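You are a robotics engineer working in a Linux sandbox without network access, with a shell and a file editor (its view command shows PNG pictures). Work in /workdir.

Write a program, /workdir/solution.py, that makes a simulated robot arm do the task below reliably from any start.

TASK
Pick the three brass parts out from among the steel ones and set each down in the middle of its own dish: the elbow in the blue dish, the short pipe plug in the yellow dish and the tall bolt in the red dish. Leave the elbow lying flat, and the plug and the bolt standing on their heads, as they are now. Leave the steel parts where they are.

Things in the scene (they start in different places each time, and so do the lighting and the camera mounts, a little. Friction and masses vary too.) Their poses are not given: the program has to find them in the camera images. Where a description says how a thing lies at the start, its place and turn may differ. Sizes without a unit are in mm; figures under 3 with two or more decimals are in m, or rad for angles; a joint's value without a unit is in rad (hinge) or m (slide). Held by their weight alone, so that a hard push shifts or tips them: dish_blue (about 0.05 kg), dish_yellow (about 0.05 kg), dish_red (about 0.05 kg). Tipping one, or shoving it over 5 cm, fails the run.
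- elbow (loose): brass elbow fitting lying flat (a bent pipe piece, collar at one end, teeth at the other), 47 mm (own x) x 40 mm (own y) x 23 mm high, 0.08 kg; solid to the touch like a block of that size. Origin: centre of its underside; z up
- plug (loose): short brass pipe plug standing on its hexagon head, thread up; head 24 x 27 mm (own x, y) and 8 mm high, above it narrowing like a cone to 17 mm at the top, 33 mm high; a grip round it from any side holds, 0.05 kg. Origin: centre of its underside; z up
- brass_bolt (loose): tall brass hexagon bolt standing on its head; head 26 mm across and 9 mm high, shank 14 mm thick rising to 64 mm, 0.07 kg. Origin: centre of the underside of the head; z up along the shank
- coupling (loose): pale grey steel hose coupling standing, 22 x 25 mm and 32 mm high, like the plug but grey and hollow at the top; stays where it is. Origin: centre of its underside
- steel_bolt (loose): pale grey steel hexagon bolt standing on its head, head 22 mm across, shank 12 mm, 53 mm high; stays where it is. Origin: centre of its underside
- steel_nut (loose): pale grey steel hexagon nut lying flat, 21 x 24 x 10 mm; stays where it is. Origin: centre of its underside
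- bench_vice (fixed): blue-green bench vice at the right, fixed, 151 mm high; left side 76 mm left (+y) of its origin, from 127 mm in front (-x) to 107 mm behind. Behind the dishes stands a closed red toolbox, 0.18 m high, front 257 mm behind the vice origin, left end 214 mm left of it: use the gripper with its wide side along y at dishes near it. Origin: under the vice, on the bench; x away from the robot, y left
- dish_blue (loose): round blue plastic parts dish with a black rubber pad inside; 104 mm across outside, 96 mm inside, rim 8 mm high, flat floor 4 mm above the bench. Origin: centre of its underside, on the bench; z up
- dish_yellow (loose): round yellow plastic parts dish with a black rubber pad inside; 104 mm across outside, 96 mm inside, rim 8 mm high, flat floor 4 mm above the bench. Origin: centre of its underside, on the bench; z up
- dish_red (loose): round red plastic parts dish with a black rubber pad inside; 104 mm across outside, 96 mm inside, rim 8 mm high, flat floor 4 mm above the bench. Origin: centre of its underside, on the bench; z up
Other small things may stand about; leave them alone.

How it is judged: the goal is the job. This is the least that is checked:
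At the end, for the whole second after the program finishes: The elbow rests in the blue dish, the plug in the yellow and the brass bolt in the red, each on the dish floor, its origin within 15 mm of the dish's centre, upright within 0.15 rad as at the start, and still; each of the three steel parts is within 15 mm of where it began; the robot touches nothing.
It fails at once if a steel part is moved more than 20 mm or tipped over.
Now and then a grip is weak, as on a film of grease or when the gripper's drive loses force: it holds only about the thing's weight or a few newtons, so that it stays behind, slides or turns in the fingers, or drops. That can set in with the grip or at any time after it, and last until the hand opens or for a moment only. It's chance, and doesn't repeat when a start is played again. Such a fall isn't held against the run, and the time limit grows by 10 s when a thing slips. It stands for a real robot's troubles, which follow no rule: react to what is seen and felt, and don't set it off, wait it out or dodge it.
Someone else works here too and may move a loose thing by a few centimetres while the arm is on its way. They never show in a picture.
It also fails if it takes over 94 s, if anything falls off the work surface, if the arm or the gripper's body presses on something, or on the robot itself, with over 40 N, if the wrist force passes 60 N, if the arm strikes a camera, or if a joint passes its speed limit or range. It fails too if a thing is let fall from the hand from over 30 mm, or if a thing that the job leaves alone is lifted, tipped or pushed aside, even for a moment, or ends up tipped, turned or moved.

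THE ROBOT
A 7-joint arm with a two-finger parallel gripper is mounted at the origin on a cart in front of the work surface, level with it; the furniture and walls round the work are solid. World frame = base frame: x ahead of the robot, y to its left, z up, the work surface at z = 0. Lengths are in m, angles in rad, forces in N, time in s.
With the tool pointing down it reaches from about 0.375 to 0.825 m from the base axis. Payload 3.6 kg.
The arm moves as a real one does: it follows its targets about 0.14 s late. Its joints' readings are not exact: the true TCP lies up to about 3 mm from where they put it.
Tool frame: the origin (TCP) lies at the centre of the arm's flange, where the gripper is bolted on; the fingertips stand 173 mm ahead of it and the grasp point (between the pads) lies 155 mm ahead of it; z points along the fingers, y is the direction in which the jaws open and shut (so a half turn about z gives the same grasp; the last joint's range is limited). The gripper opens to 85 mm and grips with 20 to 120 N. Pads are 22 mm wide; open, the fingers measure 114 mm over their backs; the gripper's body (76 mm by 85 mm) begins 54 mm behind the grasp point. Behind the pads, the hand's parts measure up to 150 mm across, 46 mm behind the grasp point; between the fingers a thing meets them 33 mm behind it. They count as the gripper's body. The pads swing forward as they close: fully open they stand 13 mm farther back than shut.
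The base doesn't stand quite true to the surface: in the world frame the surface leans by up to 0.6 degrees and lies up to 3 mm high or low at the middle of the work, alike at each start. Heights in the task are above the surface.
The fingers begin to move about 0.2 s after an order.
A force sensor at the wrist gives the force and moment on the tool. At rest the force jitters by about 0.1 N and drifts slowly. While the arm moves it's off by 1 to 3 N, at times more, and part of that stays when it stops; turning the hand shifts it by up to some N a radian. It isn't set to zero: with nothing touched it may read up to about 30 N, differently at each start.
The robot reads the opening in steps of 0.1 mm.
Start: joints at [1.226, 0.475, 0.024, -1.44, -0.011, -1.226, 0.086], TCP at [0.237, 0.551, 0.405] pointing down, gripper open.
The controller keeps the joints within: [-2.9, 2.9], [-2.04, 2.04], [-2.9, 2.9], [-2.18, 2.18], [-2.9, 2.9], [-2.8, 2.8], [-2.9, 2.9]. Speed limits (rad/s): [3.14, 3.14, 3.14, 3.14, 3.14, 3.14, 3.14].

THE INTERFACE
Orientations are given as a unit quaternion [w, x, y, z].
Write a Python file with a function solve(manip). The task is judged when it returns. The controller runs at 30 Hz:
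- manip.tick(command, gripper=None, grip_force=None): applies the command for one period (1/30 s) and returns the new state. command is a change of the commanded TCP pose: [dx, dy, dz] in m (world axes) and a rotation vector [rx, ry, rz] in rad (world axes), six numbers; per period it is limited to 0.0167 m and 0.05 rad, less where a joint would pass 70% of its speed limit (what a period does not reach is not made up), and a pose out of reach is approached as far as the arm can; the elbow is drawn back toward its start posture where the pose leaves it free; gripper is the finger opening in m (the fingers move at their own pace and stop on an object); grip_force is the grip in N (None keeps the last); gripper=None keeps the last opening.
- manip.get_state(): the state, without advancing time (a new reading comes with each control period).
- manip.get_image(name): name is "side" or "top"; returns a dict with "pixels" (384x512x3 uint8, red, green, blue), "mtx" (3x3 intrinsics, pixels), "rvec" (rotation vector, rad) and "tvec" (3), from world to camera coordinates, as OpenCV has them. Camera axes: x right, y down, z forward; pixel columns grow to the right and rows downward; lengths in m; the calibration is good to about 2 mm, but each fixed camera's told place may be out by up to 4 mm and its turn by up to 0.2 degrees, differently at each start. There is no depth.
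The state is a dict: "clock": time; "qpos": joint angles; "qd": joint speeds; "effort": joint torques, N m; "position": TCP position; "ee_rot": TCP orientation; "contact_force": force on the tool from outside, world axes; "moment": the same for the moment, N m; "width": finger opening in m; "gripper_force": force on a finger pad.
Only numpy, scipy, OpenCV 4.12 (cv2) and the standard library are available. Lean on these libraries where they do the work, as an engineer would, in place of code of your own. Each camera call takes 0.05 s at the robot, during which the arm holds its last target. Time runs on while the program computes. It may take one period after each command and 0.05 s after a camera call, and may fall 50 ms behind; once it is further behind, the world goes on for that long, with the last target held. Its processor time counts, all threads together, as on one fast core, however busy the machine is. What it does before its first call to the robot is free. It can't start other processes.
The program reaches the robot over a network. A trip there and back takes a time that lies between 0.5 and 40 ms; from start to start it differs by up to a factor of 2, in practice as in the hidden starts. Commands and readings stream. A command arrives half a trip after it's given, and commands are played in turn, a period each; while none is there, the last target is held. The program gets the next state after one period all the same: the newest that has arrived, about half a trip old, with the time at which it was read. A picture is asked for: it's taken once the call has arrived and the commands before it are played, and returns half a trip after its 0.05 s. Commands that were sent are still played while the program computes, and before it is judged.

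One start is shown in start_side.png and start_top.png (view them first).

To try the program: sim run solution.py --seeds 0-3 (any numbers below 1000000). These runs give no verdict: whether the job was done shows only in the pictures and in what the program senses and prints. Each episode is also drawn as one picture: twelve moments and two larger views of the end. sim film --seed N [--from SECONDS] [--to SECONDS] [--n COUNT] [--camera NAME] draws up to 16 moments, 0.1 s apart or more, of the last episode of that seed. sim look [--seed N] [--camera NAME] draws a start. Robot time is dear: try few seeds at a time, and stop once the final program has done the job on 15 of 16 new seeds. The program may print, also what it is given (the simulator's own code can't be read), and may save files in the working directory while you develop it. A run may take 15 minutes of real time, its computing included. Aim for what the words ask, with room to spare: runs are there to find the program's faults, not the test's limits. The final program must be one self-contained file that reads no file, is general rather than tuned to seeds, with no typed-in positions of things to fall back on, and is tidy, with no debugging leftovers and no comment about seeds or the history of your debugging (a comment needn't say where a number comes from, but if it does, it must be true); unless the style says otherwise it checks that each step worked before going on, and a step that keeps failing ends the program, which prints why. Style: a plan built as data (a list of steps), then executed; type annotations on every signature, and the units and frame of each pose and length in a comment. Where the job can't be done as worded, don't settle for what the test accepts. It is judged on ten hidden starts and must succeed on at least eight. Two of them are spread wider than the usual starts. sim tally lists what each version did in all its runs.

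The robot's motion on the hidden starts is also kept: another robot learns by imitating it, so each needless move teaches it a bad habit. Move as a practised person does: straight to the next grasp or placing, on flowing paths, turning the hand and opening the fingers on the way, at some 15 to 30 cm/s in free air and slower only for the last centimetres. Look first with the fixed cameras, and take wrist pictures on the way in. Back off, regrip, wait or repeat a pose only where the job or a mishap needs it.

View /workdir/start_side.png

View /workdir/start_top.png

```bash
cd /workdir; ls -la; sim --help; sim run --help; sim look --help; sim film --help; nproc; python3 -V
```

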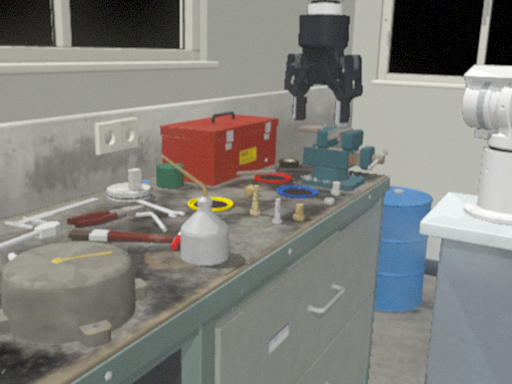

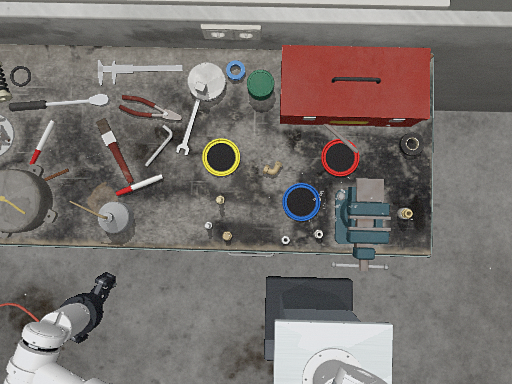

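```text
total 672
drwxr-xr-x  3 agent agent   4096 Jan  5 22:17 .
drwxr-xr-x 23 root  root    4096 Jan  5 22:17 ..
drwxr-xr-x  2 agent agent   4096 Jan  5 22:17 pics
-rw-r--r--  1 agent agent 319139 Jan  1  1970 start_side.png
-rw-r--r--  1 agent agent 355860 Jan  1  1970 start_top.png
usage: sim [-h] {run,look,film,tally} ...

positional arguments:
  {run,look,film,tally}

options:
  -h, --help            show this help message and exit
usage: sim run [-h] [--seeds SEEDS] [--film] program

positional arguments:
  program

options:
  -h, --help     show this help message and exit
  --seeds SEEDS
  --film
usage: sim look [-h] [--seed SEED] [--camera CAMERA]

options:
  -h, --help       show this help message and exit
  --seed SEED
  --camera CAMERA
usage: sim film [-h] [--seed SEED] [--from START] [--to STOP] [--n N]
                [--camera CAMERA]

options:
  -h, --help       show this help message and exit
  --seed SEED
  --from START
  --to STOP
  --n N
  --camera CAMERA
4
Python 3.13.15
```

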